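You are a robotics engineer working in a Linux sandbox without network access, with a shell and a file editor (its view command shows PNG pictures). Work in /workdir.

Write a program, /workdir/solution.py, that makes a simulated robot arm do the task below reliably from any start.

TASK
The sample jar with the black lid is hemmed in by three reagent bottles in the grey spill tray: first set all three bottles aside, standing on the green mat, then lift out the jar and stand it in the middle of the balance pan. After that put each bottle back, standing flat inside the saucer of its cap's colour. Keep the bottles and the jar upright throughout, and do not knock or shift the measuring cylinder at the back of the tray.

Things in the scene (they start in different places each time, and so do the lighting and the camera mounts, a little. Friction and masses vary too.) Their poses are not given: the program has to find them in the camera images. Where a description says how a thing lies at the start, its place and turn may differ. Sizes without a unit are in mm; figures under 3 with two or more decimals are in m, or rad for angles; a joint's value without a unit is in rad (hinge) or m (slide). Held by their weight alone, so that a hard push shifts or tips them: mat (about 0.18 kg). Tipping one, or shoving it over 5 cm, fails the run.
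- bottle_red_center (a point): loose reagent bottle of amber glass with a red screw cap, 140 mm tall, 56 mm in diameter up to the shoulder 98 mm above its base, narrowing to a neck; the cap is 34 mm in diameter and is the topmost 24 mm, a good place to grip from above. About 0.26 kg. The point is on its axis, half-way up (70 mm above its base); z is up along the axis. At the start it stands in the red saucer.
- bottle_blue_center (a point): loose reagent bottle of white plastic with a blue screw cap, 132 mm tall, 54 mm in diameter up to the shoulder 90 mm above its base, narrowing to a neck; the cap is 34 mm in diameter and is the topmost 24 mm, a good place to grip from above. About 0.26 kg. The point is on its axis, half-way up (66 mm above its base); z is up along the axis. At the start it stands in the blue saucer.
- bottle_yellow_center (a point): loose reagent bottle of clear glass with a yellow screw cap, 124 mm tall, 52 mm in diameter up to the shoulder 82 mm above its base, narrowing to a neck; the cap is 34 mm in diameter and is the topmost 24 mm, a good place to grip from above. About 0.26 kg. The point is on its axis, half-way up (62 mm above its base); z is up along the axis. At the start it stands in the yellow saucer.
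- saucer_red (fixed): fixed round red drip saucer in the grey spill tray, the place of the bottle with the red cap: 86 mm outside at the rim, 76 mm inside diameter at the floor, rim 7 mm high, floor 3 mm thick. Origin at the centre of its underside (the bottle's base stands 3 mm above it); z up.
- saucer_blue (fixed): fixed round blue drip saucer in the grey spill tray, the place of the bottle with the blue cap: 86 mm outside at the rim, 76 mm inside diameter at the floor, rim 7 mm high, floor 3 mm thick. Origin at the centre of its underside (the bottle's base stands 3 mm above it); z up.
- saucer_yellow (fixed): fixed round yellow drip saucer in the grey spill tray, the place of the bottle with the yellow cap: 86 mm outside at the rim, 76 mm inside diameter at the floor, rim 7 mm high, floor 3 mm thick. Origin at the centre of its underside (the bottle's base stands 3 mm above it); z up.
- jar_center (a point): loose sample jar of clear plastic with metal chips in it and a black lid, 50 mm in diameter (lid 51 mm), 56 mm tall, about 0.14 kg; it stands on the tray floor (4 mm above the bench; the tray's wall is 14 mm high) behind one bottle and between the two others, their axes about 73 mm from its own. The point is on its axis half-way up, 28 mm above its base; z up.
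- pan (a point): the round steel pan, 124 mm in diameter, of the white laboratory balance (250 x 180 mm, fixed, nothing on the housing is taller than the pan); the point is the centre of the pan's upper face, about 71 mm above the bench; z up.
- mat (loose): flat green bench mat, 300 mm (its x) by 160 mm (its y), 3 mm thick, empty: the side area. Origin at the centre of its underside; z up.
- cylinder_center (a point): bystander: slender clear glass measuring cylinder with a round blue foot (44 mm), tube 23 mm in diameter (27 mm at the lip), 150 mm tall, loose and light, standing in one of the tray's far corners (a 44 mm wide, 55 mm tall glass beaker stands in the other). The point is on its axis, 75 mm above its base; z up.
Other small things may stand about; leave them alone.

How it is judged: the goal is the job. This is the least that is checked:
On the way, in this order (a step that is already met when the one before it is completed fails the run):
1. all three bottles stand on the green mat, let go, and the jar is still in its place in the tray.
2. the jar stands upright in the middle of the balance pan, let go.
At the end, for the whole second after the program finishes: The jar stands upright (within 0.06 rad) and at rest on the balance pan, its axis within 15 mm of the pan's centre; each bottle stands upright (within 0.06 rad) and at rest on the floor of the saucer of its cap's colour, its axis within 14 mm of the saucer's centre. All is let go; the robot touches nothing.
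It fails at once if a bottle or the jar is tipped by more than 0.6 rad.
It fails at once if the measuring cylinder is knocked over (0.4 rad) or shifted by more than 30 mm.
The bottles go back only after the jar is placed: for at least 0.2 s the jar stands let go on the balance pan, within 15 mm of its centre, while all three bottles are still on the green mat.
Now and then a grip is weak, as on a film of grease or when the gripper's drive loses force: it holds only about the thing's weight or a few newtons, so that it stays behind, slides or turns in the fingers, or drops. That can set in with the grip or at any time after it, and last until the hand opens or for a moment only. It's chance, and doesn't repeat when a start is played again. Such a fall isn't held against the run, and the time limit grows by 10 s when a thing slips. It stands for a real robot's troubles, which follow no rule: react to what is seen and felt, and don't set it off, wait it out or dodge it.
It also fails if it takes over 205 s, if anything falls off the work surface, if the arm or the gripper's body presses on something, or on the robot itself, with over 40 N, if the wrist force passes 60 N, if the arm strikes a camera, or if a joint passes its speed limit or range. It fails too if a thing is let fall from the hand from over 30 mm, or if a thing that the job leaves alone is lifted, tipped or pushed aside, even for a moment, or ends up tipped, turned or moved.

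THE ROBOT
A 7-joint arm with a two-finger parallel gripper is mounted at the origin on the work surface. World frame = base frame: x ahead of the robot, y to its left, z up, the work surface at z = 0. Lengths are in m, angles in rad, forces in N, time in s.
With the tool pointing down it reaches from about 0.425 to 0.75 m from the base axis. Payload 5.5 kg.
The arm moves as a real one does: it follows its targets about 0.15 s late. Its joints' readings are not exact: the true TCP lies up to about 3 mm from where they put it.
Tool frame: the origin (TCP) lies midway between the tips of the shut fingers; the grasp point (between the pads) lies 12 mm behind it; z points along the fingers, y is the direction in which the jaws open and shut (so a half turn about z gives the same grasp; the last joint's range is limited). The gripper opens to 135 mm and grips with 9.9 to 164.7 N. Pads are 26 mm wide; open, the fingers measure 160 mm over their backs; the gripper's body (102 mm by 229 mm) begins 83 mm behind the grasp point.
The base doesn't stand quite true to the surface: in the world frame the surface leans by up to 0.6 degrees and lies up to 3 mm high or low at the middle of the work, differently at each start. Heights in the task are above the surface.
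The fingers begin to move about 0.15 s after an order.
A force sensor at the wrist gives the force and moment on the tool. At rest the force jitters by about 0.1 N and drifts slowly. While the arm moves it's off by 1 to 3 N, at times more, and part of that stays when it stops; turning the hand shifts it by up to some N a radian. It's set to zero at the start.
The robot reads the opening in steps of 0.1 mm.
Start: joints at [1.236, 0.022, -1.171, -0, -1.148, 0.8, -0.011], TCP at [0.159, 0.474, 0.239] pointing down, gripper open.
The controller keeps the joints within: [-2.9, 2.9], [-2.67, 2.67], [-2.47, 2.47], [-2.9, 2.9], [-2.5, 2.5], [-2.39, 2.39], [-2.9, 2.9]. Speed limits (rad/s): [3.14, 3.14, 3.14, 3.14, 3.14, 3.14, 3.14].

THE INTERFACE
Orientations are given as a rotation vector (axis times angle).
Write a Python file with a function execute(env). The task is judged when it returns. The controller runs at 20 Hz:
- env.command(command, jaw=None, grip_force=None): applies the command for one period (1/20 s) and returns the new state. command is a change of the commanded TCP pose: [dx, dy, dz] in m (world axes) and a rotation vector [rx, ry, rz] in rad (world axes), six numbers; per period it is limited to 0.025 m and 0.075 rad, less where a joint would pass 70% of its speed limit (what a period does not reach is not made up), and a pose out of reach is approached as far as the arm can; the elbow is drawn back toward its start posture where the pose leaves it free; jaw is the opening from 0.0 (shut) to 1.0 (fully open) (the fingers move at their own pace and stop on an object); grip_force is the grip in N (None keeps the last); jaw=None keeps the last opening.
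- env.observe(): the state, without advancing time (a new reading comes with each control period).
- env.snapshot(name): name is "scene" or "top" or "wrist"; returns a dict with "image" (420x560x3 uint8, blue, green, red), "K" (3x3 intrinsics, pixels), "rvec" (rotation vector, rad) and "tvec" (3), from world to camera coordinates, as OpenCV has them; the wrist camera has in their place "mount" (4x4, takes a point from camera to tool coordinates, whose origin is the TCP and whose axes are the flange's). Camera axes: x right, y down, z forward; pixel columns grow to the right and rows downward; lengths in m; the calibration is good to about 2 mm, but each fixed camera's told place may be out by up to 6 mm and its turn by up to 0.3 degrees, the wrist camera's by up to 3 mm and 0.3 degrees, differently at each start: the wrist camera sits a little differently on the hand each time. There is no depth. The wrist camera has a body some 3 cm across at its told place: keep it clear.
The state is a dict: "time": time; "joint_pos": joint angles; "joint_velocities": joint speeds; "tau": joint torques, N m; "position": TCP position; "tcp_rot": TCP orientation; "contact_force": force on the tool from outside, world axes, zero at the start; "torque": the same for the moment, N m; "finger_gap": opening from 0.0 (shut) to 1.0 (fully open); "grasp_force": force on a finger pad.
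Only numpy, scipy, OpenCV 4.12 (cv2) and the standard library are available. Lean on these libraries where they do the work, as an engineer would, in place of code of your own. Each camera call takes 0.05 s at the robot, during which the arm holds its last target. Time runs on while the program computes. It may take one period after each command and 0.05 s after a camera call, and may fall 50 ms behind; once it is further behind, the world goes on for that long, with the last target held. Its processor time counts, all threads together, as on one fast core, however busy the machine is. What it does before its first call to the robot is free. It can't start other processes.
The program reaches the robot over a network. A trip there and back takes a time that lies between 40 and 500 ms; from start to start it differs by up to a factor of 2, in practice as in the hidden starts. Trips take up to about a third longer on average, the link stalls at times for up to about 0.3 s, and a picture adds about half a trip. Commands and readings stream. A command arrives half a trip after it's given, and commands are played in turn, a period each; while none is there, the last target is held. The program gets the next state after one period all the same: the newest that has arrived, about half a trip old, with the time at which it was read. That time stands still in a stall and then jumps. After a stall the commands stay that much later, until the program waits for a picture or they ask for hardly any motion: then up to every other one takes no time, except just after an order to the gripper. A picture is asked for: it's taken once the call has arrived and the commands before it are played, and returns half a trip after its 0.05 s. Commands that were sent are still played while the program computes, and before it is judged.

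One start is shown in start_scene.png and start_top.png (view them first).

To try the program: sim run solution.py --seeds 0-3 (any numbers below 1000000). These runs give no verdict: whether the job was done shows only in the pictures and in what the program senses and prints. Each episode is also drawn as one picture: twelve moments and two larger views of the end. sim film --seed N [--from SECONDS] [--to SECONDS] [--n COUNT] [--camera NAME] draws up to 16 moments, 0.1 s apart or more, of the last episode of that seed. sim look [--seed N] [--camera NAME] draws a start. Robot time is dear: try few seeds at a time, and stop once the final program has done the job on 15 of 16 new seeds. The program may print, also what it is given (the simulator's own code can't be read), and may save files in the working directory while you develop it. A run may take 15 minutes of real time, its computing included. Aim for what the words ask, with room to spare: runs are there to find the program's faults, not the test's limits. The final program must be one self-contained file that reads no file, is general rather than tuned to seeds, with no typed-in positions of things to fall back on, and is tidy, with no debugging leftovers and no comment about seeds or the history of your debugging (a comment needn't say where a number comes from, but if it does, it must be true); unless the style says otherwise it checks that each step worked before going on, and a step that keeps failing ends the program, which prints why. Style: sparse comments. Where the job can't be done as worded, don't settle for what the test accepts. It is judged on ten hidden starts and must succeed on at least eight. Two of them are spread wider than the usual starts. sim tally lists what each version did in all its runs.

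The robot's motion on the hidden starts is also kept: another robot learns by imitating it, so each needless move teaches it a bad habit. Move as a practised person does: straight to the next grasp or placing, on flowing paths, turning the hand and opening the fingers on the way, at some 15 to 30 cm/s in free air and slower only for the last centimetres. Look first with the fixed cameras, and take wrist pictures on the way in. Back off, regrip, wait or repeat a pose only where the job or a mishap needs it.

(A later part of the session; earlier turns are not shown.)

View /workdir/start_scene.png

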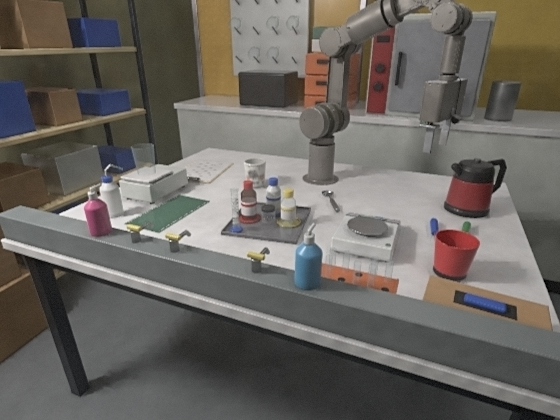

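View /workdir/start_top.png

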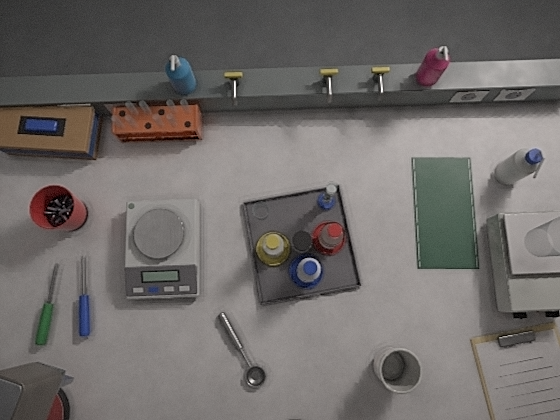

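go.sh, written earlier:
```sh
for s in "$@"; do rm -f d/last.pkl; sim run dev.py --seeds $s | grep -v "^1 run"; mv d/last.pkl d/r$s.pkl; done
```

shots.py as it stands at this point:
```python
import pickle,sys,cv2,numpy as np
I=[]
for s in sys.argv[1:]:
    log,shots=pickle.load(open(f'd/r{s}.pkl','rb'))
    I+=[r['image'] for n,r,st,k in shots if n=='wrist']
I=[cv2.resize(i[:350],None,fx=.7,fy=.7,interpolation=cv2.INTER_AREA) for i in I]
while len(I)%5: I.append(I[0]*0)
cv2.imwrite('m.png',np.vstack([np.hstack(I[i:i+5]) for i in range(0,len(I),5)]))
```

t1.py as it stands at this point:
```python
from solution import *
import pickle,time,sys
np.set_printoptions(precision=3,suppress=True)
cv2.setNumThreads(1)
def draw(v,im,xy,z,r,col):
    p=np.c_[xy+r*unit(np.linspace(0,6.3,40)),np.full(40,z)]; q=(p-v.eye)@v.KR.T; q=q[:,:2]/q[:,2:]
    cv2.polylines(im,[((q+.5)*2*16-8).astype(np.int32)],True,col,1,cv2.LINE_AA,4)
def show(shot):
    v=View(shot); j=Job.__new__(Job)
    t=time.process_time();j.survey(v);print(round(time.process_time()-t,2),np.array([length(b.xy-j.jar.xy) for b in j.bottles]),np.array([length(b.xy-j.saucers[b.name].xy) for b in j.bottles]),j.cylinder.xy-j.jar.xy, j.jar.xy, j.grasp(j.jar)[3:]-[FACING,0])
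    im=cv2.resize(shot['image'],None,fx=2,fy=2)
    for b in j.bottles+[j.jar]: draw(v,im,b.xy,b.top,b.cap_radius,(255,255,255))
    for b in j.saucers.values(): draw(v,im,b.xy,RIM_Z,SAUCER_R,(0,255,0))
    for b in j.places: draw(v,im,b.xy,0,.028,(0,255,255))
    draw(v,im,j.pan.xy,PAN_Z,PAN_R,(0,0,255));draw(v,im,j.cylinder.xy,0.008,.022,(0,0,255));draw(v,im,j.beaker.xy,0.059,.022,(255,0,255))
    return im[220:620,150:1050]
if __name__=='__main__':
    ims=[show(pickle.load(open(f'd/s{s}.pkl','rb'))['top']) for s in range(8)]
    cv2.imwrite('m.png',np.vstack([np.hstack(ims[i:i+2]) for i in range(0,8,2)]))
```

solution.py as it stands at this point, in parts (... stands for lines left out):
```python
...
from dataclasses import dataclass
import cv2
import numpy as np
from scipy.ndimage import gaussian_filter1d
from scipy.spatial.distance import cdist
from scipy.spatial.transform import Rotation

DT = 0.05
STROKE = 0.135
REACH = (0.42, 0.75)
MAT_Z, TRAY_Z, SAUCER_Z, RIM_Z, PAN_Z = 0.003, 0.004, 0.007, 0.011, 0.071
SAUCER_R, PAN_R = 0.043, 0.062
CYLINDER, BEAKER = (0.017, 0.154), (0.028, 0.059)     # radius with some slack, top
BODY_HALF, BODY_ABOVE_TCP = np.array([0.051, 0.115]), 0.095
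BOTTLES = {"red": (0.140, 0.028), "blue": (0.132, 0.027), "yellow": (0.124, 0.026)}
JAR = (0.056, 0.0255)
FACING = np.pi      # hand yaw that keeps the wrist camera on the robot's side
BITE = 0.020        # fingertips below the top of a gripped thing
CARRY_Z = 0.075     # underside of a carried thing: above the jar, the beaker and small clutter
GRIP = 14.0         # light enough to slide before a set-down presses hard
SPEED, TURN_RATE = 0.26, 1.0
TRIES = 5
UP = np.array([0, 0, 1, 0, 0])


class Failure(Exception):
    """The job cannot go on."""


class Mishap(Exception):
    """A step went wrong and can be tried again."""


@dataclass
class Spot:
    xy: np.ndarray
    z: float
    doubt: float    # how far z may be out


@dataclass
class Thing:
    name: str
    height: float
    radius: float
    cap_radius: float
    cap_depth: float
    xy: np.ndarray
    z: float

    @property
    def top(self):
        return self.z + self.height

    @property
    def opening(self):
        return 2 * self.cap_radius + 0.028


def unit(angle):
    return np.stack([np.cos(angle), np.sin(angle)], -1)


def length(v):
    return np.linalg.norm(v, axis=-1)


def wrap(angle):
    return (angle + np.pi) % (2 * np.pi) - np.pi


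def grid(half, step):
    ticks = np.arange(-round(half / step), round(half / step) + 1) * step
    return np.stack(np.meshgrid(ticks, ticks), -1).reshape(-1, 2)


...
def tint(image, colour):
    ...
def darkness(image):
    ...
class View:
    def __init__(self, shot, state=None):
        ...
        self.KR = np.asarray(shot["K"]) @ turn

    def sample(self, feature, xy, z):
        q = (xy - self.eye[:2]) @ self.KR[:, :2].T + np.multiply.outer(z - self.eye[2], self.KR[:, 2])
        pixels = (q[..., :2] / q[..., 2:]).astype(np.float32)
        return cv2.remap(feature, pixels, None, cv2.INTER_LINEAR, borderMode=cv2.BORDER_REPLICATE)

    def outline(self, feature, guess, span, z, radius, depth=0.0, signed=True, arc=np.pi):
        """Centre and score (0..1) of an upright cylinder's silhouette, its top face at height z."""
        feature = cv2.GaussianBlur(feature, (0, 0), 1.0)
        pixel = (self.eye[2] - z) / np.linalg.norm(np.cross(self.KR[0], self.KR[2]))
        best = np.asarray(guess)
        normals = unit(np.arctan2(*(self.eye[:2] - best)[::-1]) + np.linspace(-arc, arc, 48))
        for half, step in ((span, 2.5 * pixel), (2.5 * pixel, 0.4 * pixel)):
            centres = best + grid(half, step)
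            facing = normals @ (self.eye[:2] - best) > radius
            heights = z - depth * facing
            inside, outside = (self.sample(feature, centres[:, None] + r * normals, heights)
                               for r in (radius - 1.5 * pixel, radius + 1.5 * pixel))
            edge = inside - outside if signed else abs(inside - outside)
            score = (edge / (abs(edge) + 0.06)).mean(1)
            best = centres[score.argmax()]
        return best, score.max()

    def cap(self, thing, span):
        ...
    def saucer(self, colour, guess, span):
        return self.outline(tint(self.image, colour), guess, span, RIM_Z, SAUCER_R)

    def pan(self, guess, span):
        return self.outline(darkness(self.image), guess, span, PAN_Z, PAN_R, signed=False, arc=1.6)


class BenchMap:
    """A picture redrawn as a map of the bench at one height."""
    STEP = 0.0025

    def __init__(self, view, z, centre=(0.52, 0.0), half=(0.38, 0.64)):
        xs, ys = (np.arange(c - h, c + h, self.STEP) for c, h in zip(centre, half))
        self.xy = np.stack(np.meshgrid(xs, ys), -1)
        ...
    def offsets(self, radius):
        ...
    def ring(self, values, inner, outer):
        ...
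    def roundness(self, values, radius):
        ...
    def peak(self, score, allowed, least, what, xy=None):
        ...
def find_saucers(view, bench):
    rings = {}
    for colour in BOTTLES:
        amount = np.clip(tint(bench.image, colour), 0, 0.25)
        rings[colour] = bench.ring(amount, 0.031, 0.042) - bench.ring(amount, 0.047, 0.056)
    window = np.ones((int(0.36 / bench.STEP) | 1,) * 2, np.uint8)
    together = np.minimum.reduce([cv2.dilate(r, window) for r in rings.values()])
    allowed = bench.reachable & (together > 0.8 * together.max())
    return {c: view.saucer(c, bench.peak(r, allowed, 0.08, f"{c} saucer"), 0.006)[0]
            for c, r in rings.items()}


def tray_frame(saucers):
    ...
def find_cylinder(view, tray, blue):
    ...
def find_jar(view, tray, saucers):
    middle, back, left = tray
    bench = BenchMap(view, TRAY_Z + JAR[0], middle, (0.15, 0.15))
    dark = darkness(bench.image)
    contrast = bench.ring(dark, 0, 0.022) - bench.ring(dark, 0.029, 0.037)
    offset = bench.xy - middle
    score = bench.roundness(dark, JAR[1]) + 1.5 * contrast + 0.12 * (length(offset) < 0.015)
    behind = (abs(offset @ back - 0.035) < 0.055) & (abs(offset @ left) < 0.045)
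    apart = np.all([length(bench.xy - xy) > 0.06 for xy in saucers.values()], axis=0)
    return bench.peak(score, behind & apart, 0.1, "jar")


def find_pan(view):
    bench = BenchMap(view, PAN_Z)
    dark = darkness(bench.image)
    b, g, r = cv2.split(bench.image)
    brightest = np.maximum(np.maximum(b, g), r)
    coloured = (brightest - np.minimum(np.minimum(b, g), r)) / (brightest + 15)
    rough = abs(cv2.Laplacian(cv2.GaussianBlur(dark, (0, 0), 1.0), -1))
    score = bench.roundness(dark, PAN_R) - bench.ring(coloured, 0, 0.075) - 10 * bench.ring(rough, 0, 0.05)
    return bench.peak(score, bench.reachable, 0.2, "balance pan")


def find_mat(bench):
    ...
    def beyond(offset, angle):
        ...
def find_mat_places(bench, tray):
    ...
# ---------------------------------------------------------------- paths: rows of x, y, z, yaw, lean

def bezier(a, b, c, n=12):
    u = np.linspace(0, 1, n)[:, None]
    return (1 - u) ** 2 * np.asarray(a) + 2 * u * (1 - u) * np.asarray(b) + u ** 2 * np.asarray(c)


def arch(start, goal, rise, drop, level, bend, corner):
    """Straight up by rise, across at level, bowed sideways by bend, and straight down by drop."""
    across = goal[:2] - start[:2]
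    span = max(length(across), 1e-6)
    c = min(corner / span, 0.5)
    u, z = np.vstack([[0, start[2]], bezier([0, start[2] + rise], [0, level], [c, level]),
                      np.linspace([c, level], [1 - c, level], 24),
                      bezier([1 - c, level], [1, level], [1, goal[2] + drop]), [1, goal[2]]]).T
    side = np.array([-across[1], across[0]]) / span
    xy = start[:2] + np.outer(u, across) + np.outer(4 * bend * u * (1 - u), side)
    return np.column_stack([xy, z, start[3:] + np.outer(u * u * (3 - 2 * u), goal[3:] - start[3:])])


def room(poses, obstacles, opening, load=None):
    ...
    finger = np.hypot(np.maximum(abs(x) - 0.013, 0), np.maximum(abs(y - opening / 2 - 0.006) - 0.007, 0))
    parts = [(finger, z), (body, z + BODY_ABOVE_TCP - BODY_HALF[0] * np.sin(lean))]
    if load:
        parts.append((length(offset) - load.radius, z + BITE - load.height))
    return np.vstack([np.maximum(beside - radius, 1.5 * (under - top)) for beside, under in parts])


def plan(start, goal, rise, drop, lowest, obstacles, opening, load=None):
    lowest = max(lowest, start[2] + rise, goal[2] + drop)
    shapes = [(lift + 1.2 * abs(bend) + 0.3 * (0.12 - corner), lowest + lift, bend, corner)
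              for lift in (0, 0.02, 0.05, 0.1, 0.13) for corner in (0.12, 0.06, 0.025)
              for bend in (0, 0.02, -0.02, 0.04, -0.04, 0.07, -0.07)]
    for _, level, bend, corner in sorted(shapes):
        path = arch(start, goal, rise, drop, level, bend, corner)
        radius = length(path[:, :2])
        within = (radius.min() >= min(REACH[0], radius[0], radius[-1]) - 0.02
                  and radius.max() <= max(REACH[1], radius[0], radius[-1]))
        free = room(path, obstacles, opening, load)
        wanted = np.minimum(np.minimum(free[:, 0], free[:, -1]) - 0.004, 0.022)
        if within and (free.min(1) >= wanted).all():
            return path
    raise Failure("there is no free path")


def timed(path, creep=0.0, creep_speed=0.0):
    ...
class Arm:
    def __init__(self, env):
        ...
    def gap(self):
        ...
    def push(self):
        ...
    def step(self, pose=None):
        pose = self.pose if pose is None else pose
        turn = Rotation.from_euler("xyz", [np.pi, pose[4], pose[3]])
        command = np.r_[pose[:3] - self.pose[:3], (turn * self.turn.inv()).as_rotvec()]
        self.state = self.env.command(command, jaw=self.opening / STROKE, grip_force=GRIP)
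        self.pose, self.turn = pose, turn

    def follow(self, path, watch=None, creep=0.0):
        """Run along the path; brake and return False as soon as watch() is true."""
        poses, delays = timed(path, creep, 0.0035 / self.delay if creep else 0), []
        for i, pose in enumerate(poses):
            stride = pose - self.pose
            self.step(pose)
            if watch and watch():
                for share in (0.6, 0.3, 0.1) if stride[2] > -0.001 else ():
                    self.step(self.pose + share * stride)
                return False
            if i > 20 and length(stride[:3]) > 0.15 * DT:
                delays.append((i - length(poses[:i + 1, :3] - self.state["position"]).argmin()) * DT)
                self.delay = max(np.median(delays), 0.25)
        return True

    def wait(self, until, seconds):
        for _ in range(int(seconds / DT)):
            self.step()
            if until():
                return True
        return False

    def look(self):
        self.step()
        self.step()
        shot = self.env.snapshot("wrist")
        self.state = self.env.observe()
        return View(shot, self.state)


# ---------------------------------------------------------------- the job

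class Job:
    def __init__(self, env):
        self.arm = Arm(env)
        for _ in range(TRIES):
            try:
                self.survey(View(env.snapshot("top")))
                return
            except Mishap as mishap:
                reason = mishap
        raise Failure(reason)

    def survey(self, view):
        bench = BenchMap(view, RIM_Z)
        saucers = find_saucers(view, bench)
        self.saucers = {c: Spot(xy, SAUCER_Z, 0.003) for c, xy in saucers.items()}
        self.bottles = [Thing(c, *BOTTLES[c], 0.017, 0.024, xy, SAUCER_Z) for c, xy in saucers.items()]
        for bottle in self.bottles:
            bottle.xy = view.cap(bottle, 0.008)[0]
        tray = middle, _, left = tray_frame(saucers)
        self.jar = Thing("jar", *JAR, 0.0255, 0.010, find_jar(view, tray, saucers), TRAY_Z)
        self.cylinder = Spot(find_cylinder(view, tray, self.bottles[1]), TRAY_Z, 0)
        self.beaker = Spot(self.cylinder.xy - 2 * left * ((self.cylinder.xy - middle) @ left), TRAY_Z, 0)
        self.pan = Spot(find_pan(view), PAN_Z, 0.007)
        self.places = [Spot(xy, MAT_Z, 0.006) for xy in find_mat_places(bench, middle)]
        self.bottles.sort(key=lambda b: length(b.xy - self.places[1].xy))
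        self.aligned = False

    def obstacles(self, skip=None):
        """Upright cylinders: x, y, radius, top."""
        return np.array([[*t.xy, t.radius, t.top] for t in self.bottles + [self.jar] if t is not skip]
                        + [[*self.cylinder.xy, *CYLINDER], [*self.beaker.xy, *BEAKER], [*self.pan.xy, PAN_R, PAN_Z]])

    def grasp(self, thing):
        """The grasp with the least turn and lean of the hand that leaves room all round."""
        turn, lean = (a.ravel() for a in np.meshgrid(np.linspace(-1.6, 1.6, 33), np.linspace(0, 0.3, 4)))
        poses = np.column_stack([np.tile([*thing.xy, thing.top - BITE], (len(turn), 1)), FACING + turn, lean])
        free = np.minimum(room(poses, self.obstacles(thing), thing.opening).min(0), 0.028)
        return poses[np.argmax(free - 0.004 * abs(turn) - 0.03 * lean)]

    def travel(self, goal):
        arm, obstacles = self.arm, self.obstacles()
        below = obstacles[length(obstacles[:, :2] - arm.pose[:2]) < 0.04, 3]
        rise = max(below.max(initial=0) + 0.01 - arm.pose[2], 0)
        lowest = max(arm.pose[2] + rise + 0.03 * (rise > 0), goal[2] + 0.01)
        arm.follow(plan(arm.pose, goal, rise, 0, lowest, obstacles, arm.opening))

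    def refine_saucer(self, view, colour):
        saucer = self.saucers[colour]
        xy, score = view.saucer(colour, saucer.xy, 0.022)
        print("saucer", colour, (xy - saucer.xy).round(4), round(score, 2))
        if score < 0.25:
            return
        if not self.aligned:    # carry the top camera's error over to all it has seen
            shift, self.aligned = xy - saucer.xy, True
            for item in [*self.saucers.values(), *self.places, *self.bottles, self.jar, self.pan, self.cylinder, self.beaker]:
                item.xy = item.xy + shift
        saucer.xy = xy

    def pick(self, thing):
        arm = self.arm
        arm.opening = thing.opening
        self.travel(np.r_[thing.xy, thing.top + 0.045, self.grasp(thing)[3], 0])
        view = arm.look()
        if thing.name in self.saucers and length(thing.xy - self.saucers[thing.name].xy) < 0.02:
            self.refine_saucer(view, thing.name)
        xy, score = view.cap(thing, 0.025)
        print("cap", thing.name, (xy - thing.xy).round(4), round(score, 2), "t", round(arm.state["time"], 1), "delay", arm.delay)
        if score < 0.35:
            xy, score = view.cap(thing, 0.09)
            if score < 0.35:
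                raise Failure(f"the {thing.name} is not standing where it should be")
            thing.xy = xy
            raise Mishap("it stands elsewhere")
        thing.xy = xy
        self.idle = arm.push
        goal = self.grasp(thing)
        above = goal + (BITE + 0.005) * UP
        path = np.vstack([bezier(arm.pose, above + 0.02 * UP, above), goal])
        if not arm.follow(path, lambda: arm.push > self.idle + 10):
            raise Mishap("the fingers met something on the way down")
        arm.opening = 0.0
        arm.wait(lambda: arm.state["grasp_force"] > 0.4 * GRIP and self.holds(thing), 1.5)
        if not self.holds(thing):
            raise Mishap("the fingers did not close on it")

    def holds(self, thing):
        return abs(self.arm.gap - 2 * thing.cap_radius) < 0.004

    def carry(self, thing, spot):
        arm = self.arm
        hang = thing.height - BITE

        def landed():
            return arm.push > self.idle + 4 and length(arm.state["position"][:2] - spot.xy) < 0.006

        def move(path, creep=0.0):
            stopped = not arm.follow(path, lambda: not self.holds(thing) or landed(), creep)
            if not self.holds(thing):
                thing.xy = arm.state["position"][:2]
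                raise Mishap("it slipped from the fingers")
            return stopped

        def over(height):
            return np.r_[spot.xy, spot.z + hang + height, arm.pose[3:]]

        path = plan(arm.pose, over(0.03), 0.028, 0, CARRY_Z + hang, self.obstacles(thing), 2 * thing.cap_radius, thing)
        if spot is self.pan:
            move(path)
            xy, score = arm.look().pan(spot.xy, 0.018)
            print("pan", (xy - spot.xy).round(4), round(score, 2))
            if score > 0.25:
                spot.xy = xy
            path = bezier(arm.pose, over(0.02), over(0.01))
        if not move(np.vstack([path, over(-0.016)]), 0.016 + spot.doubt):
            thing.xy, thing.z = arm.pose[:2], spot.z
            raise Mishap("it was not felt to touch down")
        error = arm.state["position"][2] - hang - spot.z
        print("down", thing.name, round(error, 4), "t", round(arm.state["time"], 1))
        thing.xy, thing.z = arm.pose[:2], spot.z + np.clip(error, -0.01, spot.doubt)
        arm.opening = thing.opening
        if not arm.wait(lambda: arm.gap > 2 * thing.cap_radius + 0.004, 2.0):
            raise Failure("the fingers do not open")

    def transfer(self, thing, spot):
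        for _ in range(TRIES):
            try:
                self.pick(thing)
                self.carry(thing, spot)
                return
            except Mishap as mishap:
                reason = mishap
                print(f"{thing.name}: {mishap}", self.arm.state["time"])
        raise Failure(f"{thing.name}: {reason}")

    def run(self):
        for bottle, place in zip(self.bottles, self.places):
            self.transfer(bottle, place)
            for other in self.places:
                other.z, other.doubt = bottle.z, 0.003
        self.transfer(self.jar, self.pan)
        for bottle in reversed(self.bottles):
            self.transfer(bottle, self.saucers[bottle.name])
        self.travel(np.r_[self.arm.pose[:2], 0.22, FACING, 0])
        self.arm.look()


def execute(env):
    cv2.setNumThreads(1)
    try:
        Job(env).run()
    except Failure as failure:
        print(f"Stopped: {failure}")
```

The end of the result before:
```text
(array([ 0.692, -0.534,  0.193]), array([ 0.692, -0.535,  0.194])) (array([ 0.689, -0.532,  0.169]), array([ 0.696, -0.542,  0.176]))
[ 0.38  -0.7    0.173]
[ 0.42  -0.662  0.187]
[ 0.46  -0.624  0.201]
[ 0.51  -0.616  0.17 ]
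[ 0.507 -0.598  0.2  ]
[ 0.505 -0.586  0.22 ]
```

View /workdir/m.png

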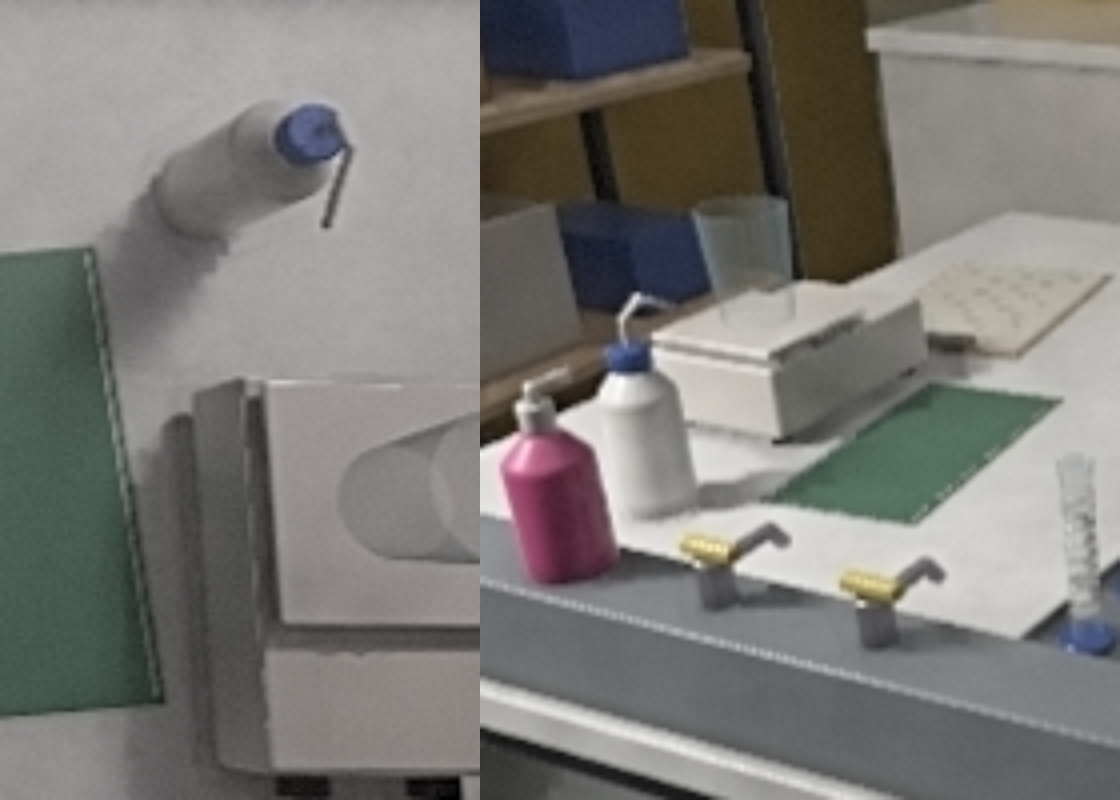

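```bash
cd /workdir; cp solution.py old.py; python3 - <<'E'
s=open('solution.py').read()
def rep(a,b,new):
    global s
    i=s.index(a); j=s.index(b,i) if b else len(s); s=s[:i]+new+s[j:]
rep('DT = 0.05','def unit','''DT = 0.05
STROKE = 0.135
REACH = (0.42, 0.75)
MAT_Z, TRAY_Z, SAUCER_Z, RIM_Z, PAN_Z = 0.003, 0.004, 0.007, 0.011, 0.071
SAUCER_R, PAN_R = 0.043, 0.062
BODY_HALF, BODY_ABOVE_TCP = (0.051, 0.115), 0.095

# height, radius, cap radius, cap depth
SIZES = {"red": (0.140, 0.028, 0.017, 0.024), "blue": (0.132, 0.027, 0.017, 0.024),
         "yellow": (0.124, 0.026, 0.017, 0.024), "jar": (0.056, 0.0255, 0.025, 0.010)}
COLOURS = ("red", "blue", "yellow")
OPAQUE_FROM = {"red": 0.020, "blue": 0.0, "yellow": 0.012}      # height where a bottle hides its saucer
CYLINDER, BEAKER, BALANCE = (0.017, 0.154), (0.028, 0.059), (0.125, PAN_Z)     # keep-out radius, top

FACING = np.pi      # hand yaw that keeps the wrist camera on the robot's side
HOVER = 0.035       # fingertips above a thing for its picture
BITE = 0.020        # fingertips below the top of a gripped thing
CARRY_Z = 0.070     # underside of a carried thing: above small clutter
GRIP = 14.0         # light enough to slide before a set-down presses hard
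SPEED, TURN_RATE = 0.26, 1.0
TRIES = 6
UP = np.array([0, 0, 1, 0, 0])


class Failure(Exception):
    """The job cannot go on."""


class Mishap(Exception):
    """A step went wrong and can be tried again."""


@dataclass(eq=False)
class Spot:
    xy: np.ndarray
    z: float
    doubt: float = 0.0      # how far z may be out


@dataclass(eq=False)
class Thing:
    name: str
    height: float
    radius: float
    cap_radius: float
    cap_depth: float
    xy: np.ndarray          # of the cap
    z: float                # of the base
    doubt: float = 0.0
    skew: tuple = (0.0, 0.0)        # from the cap to the base, if it stands tilted
    lost: bool = False

    @property
    def top(self):
        return self.z + self.height

    @property
    def opening(self):
        return 2 * self.cap_radius + 0.028


''')
rep('    def outline','class BenchMap','''    def outline(self, feature, guess, span, z, radius, depth=0.0, arc=np.pi, fill=1.0, rim=0.0):
        """Centre and score of an upright cylinder's silhouette, its top face at height z.

        `fill` weighs the feature being stronger inside, `rim` any edge that runs along the outline.
        """
        feature = cv2.GaussianBlur(feature, (0, 0), 0.9)
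        pixel = (self.eye[2] - z) / length(np.cross(self.KR[0], self.KR[2]))
        best, to_eye = guess, self.eye[:2] - guess
        angles = np.arctan2(to_eye[1], to_eye[0]) + np.linspace(-arc, arc, 48)
        outward, onward = 1.7 * pixel * unit(angles), 1.7 * pixel * unit(angles + np.pi / 2)
        heights = z - depth * (unit(angles) @ to_eye > radius)
        for half, step in ((span, 2.5 * pixel), (2.5 * pixel, 0.4 * pixel)):
            centres = best + grid(half, step)
            points = centres[:, None] + radius * unit(angles)
            inside, outside = (self.sample(feature, points + d, heights) for d in (-outward, outward))
            score = fill * (inside - outside) / (abs(inside - outside) + 0.06)
            if rim:
                on, before, after = (self.sample(feature, points + d, heights) for d in (0, -onward, onward))
                across, along = abs(inside - on) + abs(outside - on), abs(before - on) + abs(after - on)
                score += rim * (across - along) / (across + along + 0.04)
            score = score.mean(1)
            best = centres[score.argmax()]
        return best, score.max()

    def cap(self, thing, guess, span, base=None):
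        top = thing.top if base is None else base + thing.height
        shape = guess, span, top, thing.cap_radius, thing.cap_depth
        if thing.name == "jar":
            return self.outline(darkness(self.image), *shape, fill=0.4, rim=0.8)
        return self.outline(tint(self.image, thing.name), *shape)

    def foot(self, bottle):
        z = SAUCER_Z + OPAQUE_FROM[bottle.name]
        return self.outline(-tint(self.image, bottle.name), bottle.xy, 0.022, z, bottle.radius, arc=1.4)

    def saucer(self, colour, guess, span):
        return self.outline(tint(self.image, colour), guess, span, RIM_Z, SAUCER_R)

    def pan(self, guess, span, arc=np.pi):
        return self.outline(darkness(self.image), guess, span, PAN_Z, PAN_R, arc=arc, fill=0.0, rim=1.0)


''')
s=s.replace("for colour in BOTTLES:","for colour in COLOURS:")
s=s.replace('''    bench = BenchMap(view, TRAY_Z + JAR[0], middle''','''    height, radius = SIZES["jar"][:2]
    bench = BenchMap(view, TRAY_Z + height, middle''').replace("JAR[1]","radius")
s=s.replace('''return bench.peak(score, bench.reachable, 0.2, "balance pan")''','''return view.pan(bench.peak(score, bench.reachable, 0.2, "balance pan"), 0.005)[0]''')
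s=s.replace("for lift in (0, 0.02, 0.05, 0.1, 0.13)","for lift in (0, 0.015, 0.03, 0.06, 0.1, 0.13)")
rep('    def follow','    def wait','''    def follow(self, path, watch=None, creep=0.0):
        """Run along the path; brake and return False as soon as watch() is true."""
        poses, delays = timed(path, creep, 0.003 / self.delay if creep else 0.0), []
        for i, pose in enumerate(poses):
            stride = pose - self.pose
            self.step(pose)
            if watch and watch():
                self.brake(stride)
                return False
            if i > 20 and length(stride[:3]) > 0.15 * DT:
                delays.append((i - length(poses[:i + 1, :3] - self.state["position"]).argmin()) * DT)
                self.delay = max(np.median(delays), 0.25)
        return True

    def brake(self, stride):
        if stride[2] < 0:       # take back the part of a descent that the arm has not yet made
            self.step(self.pose + np.clip(self.state["position"][2] - self.pose[2], 0, 0.015) * UP)
        if length(stride[:2]) > 0.002:
            for share in (0.6, 0.3, 0.1):
                self.step(self.pose + share * stride * (1 - UP))

''')
s=s.replace('''    def look(self):''','''    def release(self, thing):
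        self.opening = thing.opening
        if not self.wait(lambda: self.gap > 2 * thing.cap_radius + 0.008 and self.state["grasp_force"] < 1, 3.0):
            raise Failure("the fingers do not open")

    def holds(self, thing):
        return abs(self.gap - 2 * thing.cap_radius) < 0.004

    def look(self):''')
rep('class Job:',None,'''class Job:
    def __init__(self, env):
        self.env, self.arm = env, Arm(env)
        self.shift = None       # from the top camera's positions to the wrist camera's
        self.idle = 0.0         # upward force on the empty hand

    def survey(self, view):
        bench = BenchMap(view, RIM_Z)
        saucers = find_saucers(view, bench)
        tray = middle, _, left = tray_frame(saucers)
        self.saucers = {c: Spot(xy, SAUCER_Z, 0.0025) for c, xy in saucers.items()}
        bottles = {c: Thing(c, *SIZES[c], xy, SAUCER_Z) for c, xy in saucers.items()}
        for bottle in bottles.values():
            bottle.xy = view.cap(bottle, bottle.xy, 0.005)[0]
        self.jar = Thing("jar", *SIZES["jar"], find_jar(view, tray, saucers), TRAY_Z)
        self.cylinder = Spot(find_cylinder(view, tray, bottles["blue"]), TRAY_Z)
        self.beaker = Spot(self.cylinder.xy - 2 * left * ((self.cylinder.xy - middle) @ left), TRAY_Z)
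        self.pan = Spot(find_pan(view), PAN_Z, 0.007)
        self.places = [Spot(xy, MAT_Z, 0.007) for xy in find_mat_places(bench, middle)]
        self.bottles = sorted(bottles.values(), key=lambda b: length(b.xy - self.places[1].xy))

    def obstacles(self, skip=None):
        """Upright cylinders: x, y, radius, top."""
        return np.array([[*t.xy, t.radius, t.top] for t in [*self.bottles, self.jar] if t is not skip]
                        + [[*self.cylinder.xy, *CYLINDER], [*self.beaker.xy, *BEAKER], [*self.pan.xy, *BALANCE]])

    def grasp(self, thing, liked_yaw):
        """The grasp with the least turn and lean of the hand that leaves room all round."""
        yaw, lean = (a.ravel() for a in np.meshgrid(FACING + np.linspace(-1.7, 1.7, 35), np.linspace(0, 0.3, 4)))
        poses = np.column_stack([np.tile([*thing.xy, thing.top - BITE], (len(yaw), 1)), yaw, lean])
        free = np.minimum(room(poses, self.obstacles(thing), thing.opening).min(0), 0.028)
        return poses[np.argmax(free - 0.006 * abs(yaw - liked_yaw) - 0.03 * lean)]

    def travel(self, goal, opening):
        """Move the empty hand, setting its opening once it is clear of what it stands over."""
        arm, obstacles = self.arm, self.obstacles()
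        if length(goal - arm.pose) < 1e-4:
            return
        below = obstacles[length(obstacles[:, :2] - arm.pose[:2]) < 0.04, 3]
        clear = max(below.max(initial=0) + 0.01, arm.pose[2])
        level = max(clear, goal[2]) + 0.02 * (length(goal[:2] - arm.pose[:2]) > 0.08 and arm.pose[2] < 0.2)

        def set_opening():
            if arm.pose[2] >= clear - 0.005:
                arm.opening = opening

        arm.follow(plan(arm.pose, goal, clear - arm.pose[2], level, obstacles, max(opening, arm.opening)), set_opening)

    def hover(self, thing):
        self.travel(np.r_[thing.xy, thing.top + HOVER, self.grasp(thing, FACING)[3], 0], thing.opening)

    def search(self, thing):
        """Find a thing that fell or moved, from higher up."""
        for beyond in (0.03, 0.10, -0.05):
            eye = thing.xy + [beyond, 0]
            eye = eye * np.clip(length(eye), *REACH) / length(eye)
            self.travel(np.r_[eye, 0.22, FACING, 0], STROKE)
            view = self.arm.look()
            bases = [MAT_Z]
            if thing is self.jar and length(thing.xy - self.pan.xy) < 0.25:
                bases += [PAN_Z - 0.028, PAN_Z - 0.014, PAN_Z]
            xy, score, base = max(((*view.cap(thing, thing.xy, 0.11, z), z) for z in bases), key=lambda fit: fit[1])
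            print("search", thing.name, (xy - thing.xy).round(4), round(score, 2), base)
            if score > 0.42:
                thing.xy, thing.z, thing.doubt, thing.lost = xy, base, 0.007, False
                return
        raise Failure(f"the {thing.name} is lost or no longer stands upright")

    def measure_saucer(self, view, colour):
        saucer = self.saucers[colour]
        xy, score = view.saucer(colour, saucer.xy, 0.025 if self.shift is None else 0.01)
        print("saucer", colour, (xy - saucer.xy).round(4), round(score, 2))
        if score < 0.3:
            return
        if self.shift is None:
            self.shift = xy - saucer.xy
            for item in [*self.saucers.values(), *self.places, *self.bottles,
                         self.jar, self.pan, self.cylinder, self.beaker]:
                item.xy = item.xy + self.shift
        saucer.xy = xy

    def approach(self, thing):
        """Stop over the thing and measure it with the wrist camera."""
        if thing.lost:
            self.search(thing)
        self.hover(thing)
        view = self.arm.look()
        self.idle = self.arm.push
        at_saucer = thing is not self.jar and length(thing.xy - self.saucers[thing.name].xy) < 0.035
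        if at_saucer:
            self.measure_saucer(view, thing.name)
        xy, score = view.cap(thing, thing.xy, 0.06 if thing is self.jar else 0.025)
        print("cap", thing.name, (xy - thing.xy).round(4), round(score, 2), "t", round(self.arm.state["time"], 1), "delay", round(self.arm.delay, 2))
        if score < 0.36:
            thing.lost = True
            raise Mishap("it is not where it was")
        thing.xy, thing.skew = xy, np.zeros(2)
        if length(xy - self.arm.pose[:2]) > 0.025:
            raise Mishap("it stands too far to one side of the hand")
        if at_saucer:
            foot, score = view.foot(thing)
            print("foot", (foot - xy).round(4), round(score, 2))
            if score > 0.5 and length(foot - xy) > 0.0045:
                thing.skew = foot - xy

    def grip(self, thing):
        arm = self.arm
        goal = self.grasp(thing, arm.pose[3])
        if abs(goal[3] - arm.pose[3]) > 0.25:
            self.travel(np.r_[goal[:2], arm.pose[2], goal[3], 0], thing.opening)
        above = goal + (BITE + 0.004) * UP
        path = np.vstack([bezier(arm.pose, above + 0.014 * UP, above), goal])
        if not arm.follow(path, lambda: arm.push > self.idle + 10):
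            raise Mishap("the fingers met something on the way down")
        arm.opening = 0.0
        arm.wait(lambda: arm.state["grasp_force"] > 0.5 * GRIP and arm.holds(thing), 2.0)
        if not arm.holds(thing):
            arm.release(thing)
            raise Mishap("the fingers did not close on it")

    def carry(self, thing, spot):
        arm = self.arm
        hang, doubt = arm.state["position"][2] - thing.z, spot.doubt + thing.doubt
        ahead = unit(arm.pose[3])
        skew = ahead * (ahead @ thing.skew)     # the jaws straighten the sideways part
        last_held = arm.state["position"]

        def over(height):
            return np.r_[spot.xy - skew, spot.z + hang + height, arm.pose[3:]]

        def slipped_or_landed():
            nonlocal last_held
            if not arm.holds(thing):
                return True
            last_held = arm.state["position"]
            return arm.push > self.idle + 6 and length(last_held[:2] - over(0)[:2]) < 0.008 and descending()

        def descending():
            return arm.pose[2] < over(0.029)[2] and length(arm.pose[:2] - over(0)[:2]) < 0.001

        def move(path, creep=0.0):
            stopped = not arm.follow(path, slipped_or_landed, creep)
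            if not arm.holds(thing):
                if length(last_held[:2] - thing.xy) > 0.008 or last_held[2] > thing.top + 0.02:
                    thing.xy, thing.lost = last_held[:2], True
                arm.opening = thing.opening
                if arm.pose[2] < max(thing.top, spot.z + thing.height) + 0.005:
                    arm.release(thing)
                raise Mishap("it slipped from the fingers")
            return stopped

        level = hang + (CARRY_Z if length(spot.xy - thing.xy) > 0.04 else 0)
        path = plan(arm.pose, over(0.03), 0.028, level, self.obstacles(thing), 2 * thing.cap_radius, thing)
        if spot is self.pan:
            move(path)
            xy, score = arm.look().pan(spot.xy, 0.022, arc=1.6)
            print("pan", (xy - spot.xy).round(4), round(score, 2))
            if score > 0.3:
                spot.xy = xy
            path = bezier(arm.pose, over(0.024), over(0.016))
        landed = move(np.vstack([path, over(-doubt - 0.008)]), 2 * doubt + 0.008)
        error = arm.state["position"][2] - hang - spot.z
        print("down", thing.name, round(error, 4), "t", round(arm.state["time"], 1))
        arm.release(thing)
        thing.xy, thing.z, thing.doubt = arm.pose[:2] + skew, spot.z, 0.0
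        if not landed or abs(error) > spot.doubt:
            thing.doubt = 0.003
            raise Mishap("it did not touch down at the expected height")
        thing.z += error

    def transfer(self, thing, spot):
        for _ in range(TRIES):
            try:
                self.approach(thing)
                if length(thing.xy + thing.skew - spot.xy) < 0.0075:
                    return
                self.grip(thing)
                self.carry(thing, spot)
                return
            except Mishap as mishap:
                reason = mishap
                print(f"{thing.name}: {mishap}")
        raise Failure(f"gave up on the {thing.name}: {reason}")

    def jar_is_on_pan(self):
        view = View(self.env.snapshot("top"))
        pan, _ = view.pan(self.pan.xy, 0.025)
        lid, score = view.cap(self.jar, pan, 0.03)
        print("top check", (lid - pan).round(4), round(score, 2))
        return score > 0.3 and length(lid - pan) < 0.011

    def strays(self):
        """Lift the hand away and return the bottles that are not seen in their saucers."""
        self.travel(np.r_[self.arm.pose[:2], 0.22, FACING, 0], self.arm.opening)
        view = self.arm.look()
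        fits = [(b, *view.cap(b, b.xy, 0.02)) for b in self.bottles]
        print("final", [(b.name, (xy - self.saucers[b.name].xy).round(4), round(score, 2)) for b, xy, score in fits])
        return [b for b, xy, score in fits if score < 0.3 or length(xy - self.saucers[b.name].xy) > 0.009]

    def run(self):
        for attempt in range(TRIES):
            try:
                self.survey(View(self.env.snapshot("top")))
                break
            except Mishap as mishap:
                if attempt == TRIES - 1:
                    raise Failure(mishap)

        for bottle, place in zip(self.bottles, self.places):
            self.transfer(bottle, place)
            if not bottle.doubt:        # the mat's height is now known by touch
                for other in self.places:
                    other.z, other.doubt = bottle.z, 0.004

        self.transfer(self.jar, self.pan)
        self.hover(self.bottles[-1])
        if not self.jar_is_on_pan():
            self.transfer(self.jar, self.pan)

        for bottle in reversed(self.bottles):
            self.transfer(bottle, self.saucers[bottle.name])
        for bottle in self.strays():
            self.transfer(bottle, self.saucers[bottle.name])
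        if self.arm.pose[2] < CYLINDER[1]:
            self.travel(np.r_[self.arm.pose[:2], 0.22, FACING, 0], self.arm.opening)


def execute(env):
    cv2.setNumThreads(1)
    try:
        Job(env).run()
    except Failure as failure:
        print(f"Stopped: {failure}")
''')
s=s.replace("def arch(start, goal, rise, drop, level, bend, corner):","def arch(start, goal, rise, level, bend, corner):")
s=s.replace("across at level, bowed sideways by bend, and straight down by drop.","then across at level, bowed sideways by bend, and round down onto the goal.")
s=s.replace("[1, goal[2] + drop]), [1, goal[2]]]).T","[1, goal[2]])]).T")
s=s.replace("def plan(start, goal, rise, drop, lowest","def plan(start, goal, rise, lowest").replace("start[2] + rise, goal[2] + drop)","start[2] + rise, goal[2])").replace("arch(start, goal, rise, drop, level","arch(start, goal, rise, level")
open('solution.py','w').write(s)
E
sed -i 's/j.grasp(j.jar)/j.grasp(j.jar,FACING)/' t1.py
cat > t7.py <<'E'
from t1 import *
for s in (137,102,1,4,7,116,120):
    log,shots=pickle.load(open(f'd/r{s}.pkl','rb'))
    j=Job.__new__(Job); j.survey(View(shots[0][1]))
    W=[(View(r,st),st) for n,r,st,k in shots if n=='wrist']
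    print(s)
    for b in j.bottles+[j.jar]:
        o=[]
        for v,st in W:
            t=time.process_time(); xy,sc=v.cap(b,st['position'][:2]-[.03,0],.11,.003); o.append(f"{sc:.2f}{'*' if length(xy-b.xy)<.025 or (b is not j.jar and length(xy-j.places[j.bottles.index(b)].xy)<.025) else ' '}")
        print('  ',b.name.ljust(7),*o,round(time.process_time()-t,2))
E
python3 t7.py
```

```text
137
Traceback (most recent call last):
  File "/workdir/t7.py", line 10, in <module>
    t=time.process_time(); xy,sc=v.cap(b,st['position'][:2]-[.03,0],.11,.003); o.append(f"{sc:.2f}{'*' if length(xy-b.xy)<.025 or (b is not j.jar and length(xy-j.places[j.bottles.index(b)].xy)<.025) else ' '}")
                                 ~~~~~^^^^^^^^^^^^^^^^^^^^^^^^^^^^^^^^^^^^^^^
  File "/workdir/solution.py", line 147, in cap
    return self.outline(tint(self.image, thing.name), *shape)
           ~~~~~~~~~~~~^^^^^^^^^^^^^^^^^^^^^^^^^^^^^^^^^^^^^^
  File "/workdir/solution.py", line 132, in outline
    inside, outside = (self.sample(feature, points + d, heights) for d in (-outward, outward))
    ^^^^^^^^^^^^^^^
  File "/workdir/solution.py", line 132, in <genexpr>
    inside, outside = (self.sample(feature, points + d, heights) for d in (-outward, outward))
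                       ~~~~~~~~~~~^^^^^^^^^^^^^^^^^^^^^^^^^^^^^^
  File "/workdir/solution.py", line 116, in sample
    return cv2.remap(feature, pixels, None, cv2.INTER_LINEAR, borderMode=cv2.BORDER_REPLICATE)
           ~~~~~~~~~^^^^^^^^^^^^^^^^^^^^^^^^^^^^^^^^^^^^^^^^^^^^^^^^^^^^^^^^^^^^^^^^^^^^^^^^^^
cv2.error: OpenCV(4.12.0) /io/opencv/modules/imgproc/src/imgwarp.cpp:1713: error: (-215:Assertion failed) dst.cols < SHRT_MAX && dst.rows < SHRT_MAX && src.cols < SHRT_MAX && src.rows < SHRT_MAX in function 'remap'
```

```bash
cd /workdir; python3 - <<'E'
s=open('solution.py').read()
i=s.index('        q = (xy - self.eye[:2])'); j=s.index('    def outline')
s=s[:i]+'''        x, y, z = (np.float32(a - e) for a, e in zip((xy[..., 0], xy[..., 1], z), self.eye))
        u, v, w = (a * x + b * y + c * z for a, b, c in self.KR.astype(np.float32))
        return cv2.remap(feature, u / w, v / w, cv2.INTER_LINEAR, borderMode=cv2.BORDER_REPLICATE)

'''+s[j:]
s=s.replace("for half, step in ((span, 2.5 * pixel), (2.5 * pixel, 0.4 * pixel)):","coarse = max(2.5 * pixel, span / 70)\n        for half, step in ((span, coarse), (coarse, 0.4 * pixel)):")
open('solution.py','w').write(s)
E
python3 t7.py
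```

```text
137
   blue    0.68* 0.42  0.31  0.38  0.17  0.30  0.79* 0.67* 0.69* 0.06
   yellow  0.66* 0.69* 0.28* 0.25* 0.16  0.75  0.73  0.24  0.66* 0.06
   red     0.35  0.28  0.68* 0.44  0.15  0.65  0.40* 0.28  0.35  0.07
   jar     0.43  0.35* 0.38* 0.65* 0.35  0.39  0.40  0.38  0.38  0.07
102
   blue    0.67* 0.39  0.33  0.27  0.15  0.76* 0.17  0.67* 0.71* 0.06
   yellow  0.62* 0.71* 0.29  0.31  0.13  0.43  0.65* 0.23  0.65* 0.06
   red     0.37  0.35  0.64* 0.29* 0.17  0.61* 0.34  0.29  0.38  0.07
   jar     0.39* 0.31  0.39* 0.69* 0.28  0.41  0.25  0.35  0.37  0.08
1
   yellow  0.71* 0.71* 0.38  0.41  0.28  0.13  0.33  0.75* 0.74* 0.71* 0.06
   red     0.72* 0.74* 0.72* 0.38  0.28* 0.12  0.74* 0.75* 0.41  0.72* 0.06
   blue    0.35  0.36  0.34  0.73* 0.36  0.15  0.71* 0.28  0.31  0.39  0.06
   jar     0.43* 0.37* 0.68* 0.69* 0.72* 0.26  0.45  0.26  0.21  0.28  0.07
4
   blue    0.69* 0.37  0.36  0.36  0.29  0.17  0.79* 0.71* 0.70* 0.06
   red     0.59* 0.69* 0.37  0.28* 0.20  0.72* 0.70* 0.29  0.61* 0.06
   yellow  0.41  0.33  0.68* 0.36  0.24  0.67* 0.22  0.27  0.37  0.06
   jar     0.76* 0.53* 0.69* 0.73* 0.36  0.50  0.42  0.35  0.34  0.06
7
   blue    0.73* 0.39  0.37  0.31  0.24  0.26  0.76* 0.70* 0.75* 0.73* 0.06
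   yellow  0.64* 0.67* 0.29* 0.25* 0.21  0.74* 0.73* 0.73* 0.26  0.63* 0.06
   red     0.38  0.35  0.75* 0.40  0.20  0.74* 0.44  0.44  0.28  0.37  0.07
   jar     0.67* 0.74* 0.64* 0.75* 0.38  0.39  0.45  0.45  0.36  0.37  0.07
116
   blue    0.75* 0.38  0.30  0.30  0.30  0.28  0.14  0.20  0.81* 0.75* 0.76* 0.06
   yellow  0.64* 0.69* 0.27* 0.27* 0.27* 0.28  0.12  0.73* 0.72* 0.28  0.64* 0.05
   red     0.36  0.35  0.71* 0.72* 0.72* 0.33  0.14  0.71* 0.43  0.29  0.37  0.06
   jar     0.51* 0.34  0.43* 0.38* 0.37* 0.69* 0.30  0.40  0.40  0.43  0.40  0.06
120
   blue    0.70* 0.44  0.35  0.36  0.21  0.20  0.76* 0.75* 0.72* 0.06
   yellow  0.60* 0.72* 0.36  0.26  0.16  0.74* 0.71* 0.27  0.66* 0.06
   red     0.39  0.47  0.68* 0.37  0.15  0.66* 0.44  0.32  0.42  0.07
   jar     0.61* 0.60* 0.67* 0.63* 0.33  0.42  0.42  0.34  0.39  0.07
```

```bash
cd /workdir; python3 - <<'E'
s=open('solution.py').read()
s=s.replace("if score > 0.42:","if score > 0.52:")
s=s.replace("if score < 0.36:","if score < (0.35 if length(xy - thing.xy) < 0.012 else 0.5):")
s=s.replace('''            score = fill * (inside - outside) / (abs(inside - outside) + 0.06)
            if rim:
''','''            score = ((inside - outside) / (abs(inside - outside) + 0.06)).mean(1)
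            if rim:
''')
s=s.replace('''                score += rim * (across - along) / (across + along + 0.04)
            score = score.mean(1)
''','''                score = fill * abs(score) + rim * ((across - along) / (across + along + 0.04)).mean(1)
''')
s=s.replace("`fill` weighs the feature being stronger inside, `rim` any edge that runs along the outline.","The feature must be stronger inside. For shiny things `rim` and `fill` weigh instead\n        any edge along the outline and any difference between inside and outside.")
open('solution.py','w').write(s)
E
bash go.sh 116 101 109 112 | cut -c1-170
```

```text
seed 116: ran (60.05 s, 0.81 s of it while the program computed)
  peaks (forces smoothed over 0.04 s; joint_speed as a share of its limit): {'wrist_N': 29.56, 'joint_speed': 0.4}
  printed:
    saucer blue [-0.0003 -0.0028] 0.54
    cap blue [ 0.0011 -0.0016] 0.71 t 4.3 delay 0.3
    foot [0.0003 0.0007] 0.79
    down blue -0.0003 t 8.9
    saucer yellow [ 0.0014 -0.0007] 0.54
    cap yellow [-0.0023 -0.0031] 0.67 t 11.9 delay 0.4
    foot [0.    0.001] 0.68
    down yellow 0.0005 t 16.2
    saucer red [0.0003 0.0025] 0.55
    cap red [ 0.0027 -0.0014] 0.71 t 19.5 delay 0.4
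    foot [-0.0007  0.0014] 0.81
    down red 0.0002 t 24.0
    cap jar [0.0085 0.0023] 0.76 t 27.3 delay 0.3
    pan [ 0.0112 -0.0012] 0.52
    down jar -0.0012 t 33.4
    top check [-0.0039 -0.0058] 0.71
    cap red [-0.0013 -0.0011] 0.71 t 38.2 delay 0.3
    down red -0.0003 t 42.5
    cap yellow [-0.0007  0.0004] 0.72 t 45.5 delay 0.4
    down yellow -0.0003 t 49.9
    cap blue [-0.0004  0.    ] 0.73 t 52.8 delay 0.4
    down blue -0.0002 t 56.8
    final [('blue', array([0.0021, 0.    ]), np.float32(0.74)), ('yellow', array([ 0.0019, -0.0024]), np.float32(0.7)), ('red', array([ 0.0029, -0.0005]), np.float32(0.69
seed 116 drawn, picture: /workdir/pics/film_19_116.png
seed 101: ran (60.66 s, 0.91 s of it while the program computed)
  peaks (forces smoothed over 0.04 s; joint_speed as a share of its limit): {'wrist_N': 29.79, 'joint_speed': 0.21}
  printed:
    saucer red [-0.0003  0.0044] 0.54
    cap red [ 0.0009 -0.0022] 0.64 t 4.8 delay 0.25
    foot [0.0003 0.0011] 0.82
    down red -0.002 t 9.6
    saucer yellow [-0.0024  0.0011] 0.55
    cap yellow [-0.002 -0.002] 0.67 t 12.7 delay 0.45
    foot [0.0006 0.001 ] 0.68
    down yellow 0.0016 t 16.8
    saucer blue [0.0011 0.0014] 0.53
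    cap blue [ 0.0023 -0.0013] 0.71 t 19.7 delay 0.25
    foot [0.0011 0.0003] 0.78
    down blue 0.0004 t 23.8
    cap jar [ 0.0025 -0.0004] 0.73 t 26.6 delay 0.25
    pan [-0.0058  0.0066] 0.45
    down jar -0.0028 t 32.9
    top check [-0.0057  0.0057] 0.9
    cap blue [-0.0018 -0.0011] 0.67 t 36.8 delay 0.25
    down blue -0.0003 t 40.9
    cap yellow [ 0.     -0.0009] 0.72 t 43.8 delay 0.25
    down yellow -0.0002 t 47.5
    cap red [ 0.0009 -0.0004] 0.65 t 50.4 delay 0.25
    red: it slipped from the fingers
    cap red [-0.0002 -0.0034] 0.64 t 53.5 delay 0.25
    down red -0.0003 t 57.5
    final [('red', array([0.    , 0.0013]), np.float32(0.64)), ('yellow', array([-0.0011,  0.0003]), np.float32(0.72)), ('blue', array([-0.0008, -0.0008]), np.float32(0.7
seed 101 drawn, picture: /workdir/pics/film_20_101.png
seed 109: ran (63.63 s, 0.93 s of it while the program computed)
  peaks (forces smoothed over 0.04 s; joint_speed as a share of its limit): {'wrist_N': 27.74, 'joint_speed': 0.19}
  printed:
    saucer yellow [-0.0017  0.0207] 0.54
    cap yellow [ 0.0016 -0.0067] 0.73 t 5.5 delay 0.3
    foot [-0.0006 -0.0003] 0.74
    down yellow 0.0005 t 10.3
    saucer red [ 0.0025 -0.0025] 0.53
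    cap red [ 0.0016 -0.0045] 0.69 t 13.6 delay 0.45
    foot [-0.0017  0.0003] 0.82
    down red 0.0013 t 18.0
    saucer blue [ 0.001  -0.0048] 0.53
    cap blue [ 0.0027 -0.0074] 0.72 t 21.4 delay 0.3
    foot [0.0003 0.    ] 0.77
    down blue 0.0004 t 26.0
    cap jar [ 0.0049 -0.0071] 0.78 t 29.0 delay 0.3
    pan [ 0.0048 -0.0007] 0.47
    down jar -0.0042 t 35.4
    top check [0.0019 0.0087] 0.92
    cap blue [-0.0004  0.0004] 0.68 t 39.9 delay 0.25
    down blue -0.0005 t 44.4
    cap red [-0.0006  0.0001] 0.69 t 48.0 delay 0.45
    down red -0.0004 t 52.4
    cap yellow [0.0007 0.0007] 0.77 t 55.5 delay 0.3
    down yellow -0.0003 t 60.1
    final [('yellow', array([0.0019, 0.0041]), np.float32(0.74)), ('red', array([-0.0002,  0.0049]), np.float32(0.71)), ('blue', array([0.   , 0.004]), np.float32(0.77))]
seed 109 drawn, picture: /workdir/pics/film_21_109.png
seed 112: ran (66.82 s, 1.07 s of it while the program computed)
  peaks (forces smoothed over 0.04 s; joint_speed as a share of its limit): {'wrist_N': 31.59, 'joint_speed': 0.43}
  printed:
    saucer red [-0.0061 -0.0021] 0.53
    cap red [ 0.0033 -0.0013] 0.68 t 4.4 delay 0.25
    foot [-0.0003  0.0011] 0.82
    down red -0.0027 t 9.1
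    saucer yellow [0.0017 0.0014] 0.53
    cap yellow [-0.0016 -0.0013] 0.65 t 12.0 delay 0.3
    foot [0.     0.0006] 0.69
    down yellow 0.001 t 16.2
    saucer blue [0.0052 0.0007] 0.52
    cap blue [ 0.005  -0.0002] 0.65 t 19.7 delay 0.4
    foot [0.0021 0.    ] 0.76
    down blue -0.0002 t 24.4
    cap jar [ 0.0049 -0.0023] 0.79 t 27.7 delay 0.25
    pan [0.     0.0061] 0.47
    down jar 0.0006 t 33.6
    top check [ 0.0049 -0.0116] 0.84
    cap jar [0.0021 0.0004] 0.67 t 41.4 delay 0.4
    cap blue [0.0004 0.0022] 0.69 t 45.2 delay 0.25
    down blue -0.0002 t 49.5
    cap yellow [0.0018 0.0029] 0.71 t 52.7 delay 0.25
    down yellow -0.0003 t 56.8
    cap red [0.0002 0.0006] 0.7 t 59.7 delay 0.25
    down red -0.0003 t 63.8
    final [('red', array([ 0.0005, -0.0005]), np.float32(0.68)), ('yellow', array([ 0.0003, -0.0022]), np.float32(0.67)), ('blue', array([0.0008, 0.0005]), np.float32(0.7
seed 112 drawn, picture: /workdir/pics/film_22_112.png
```

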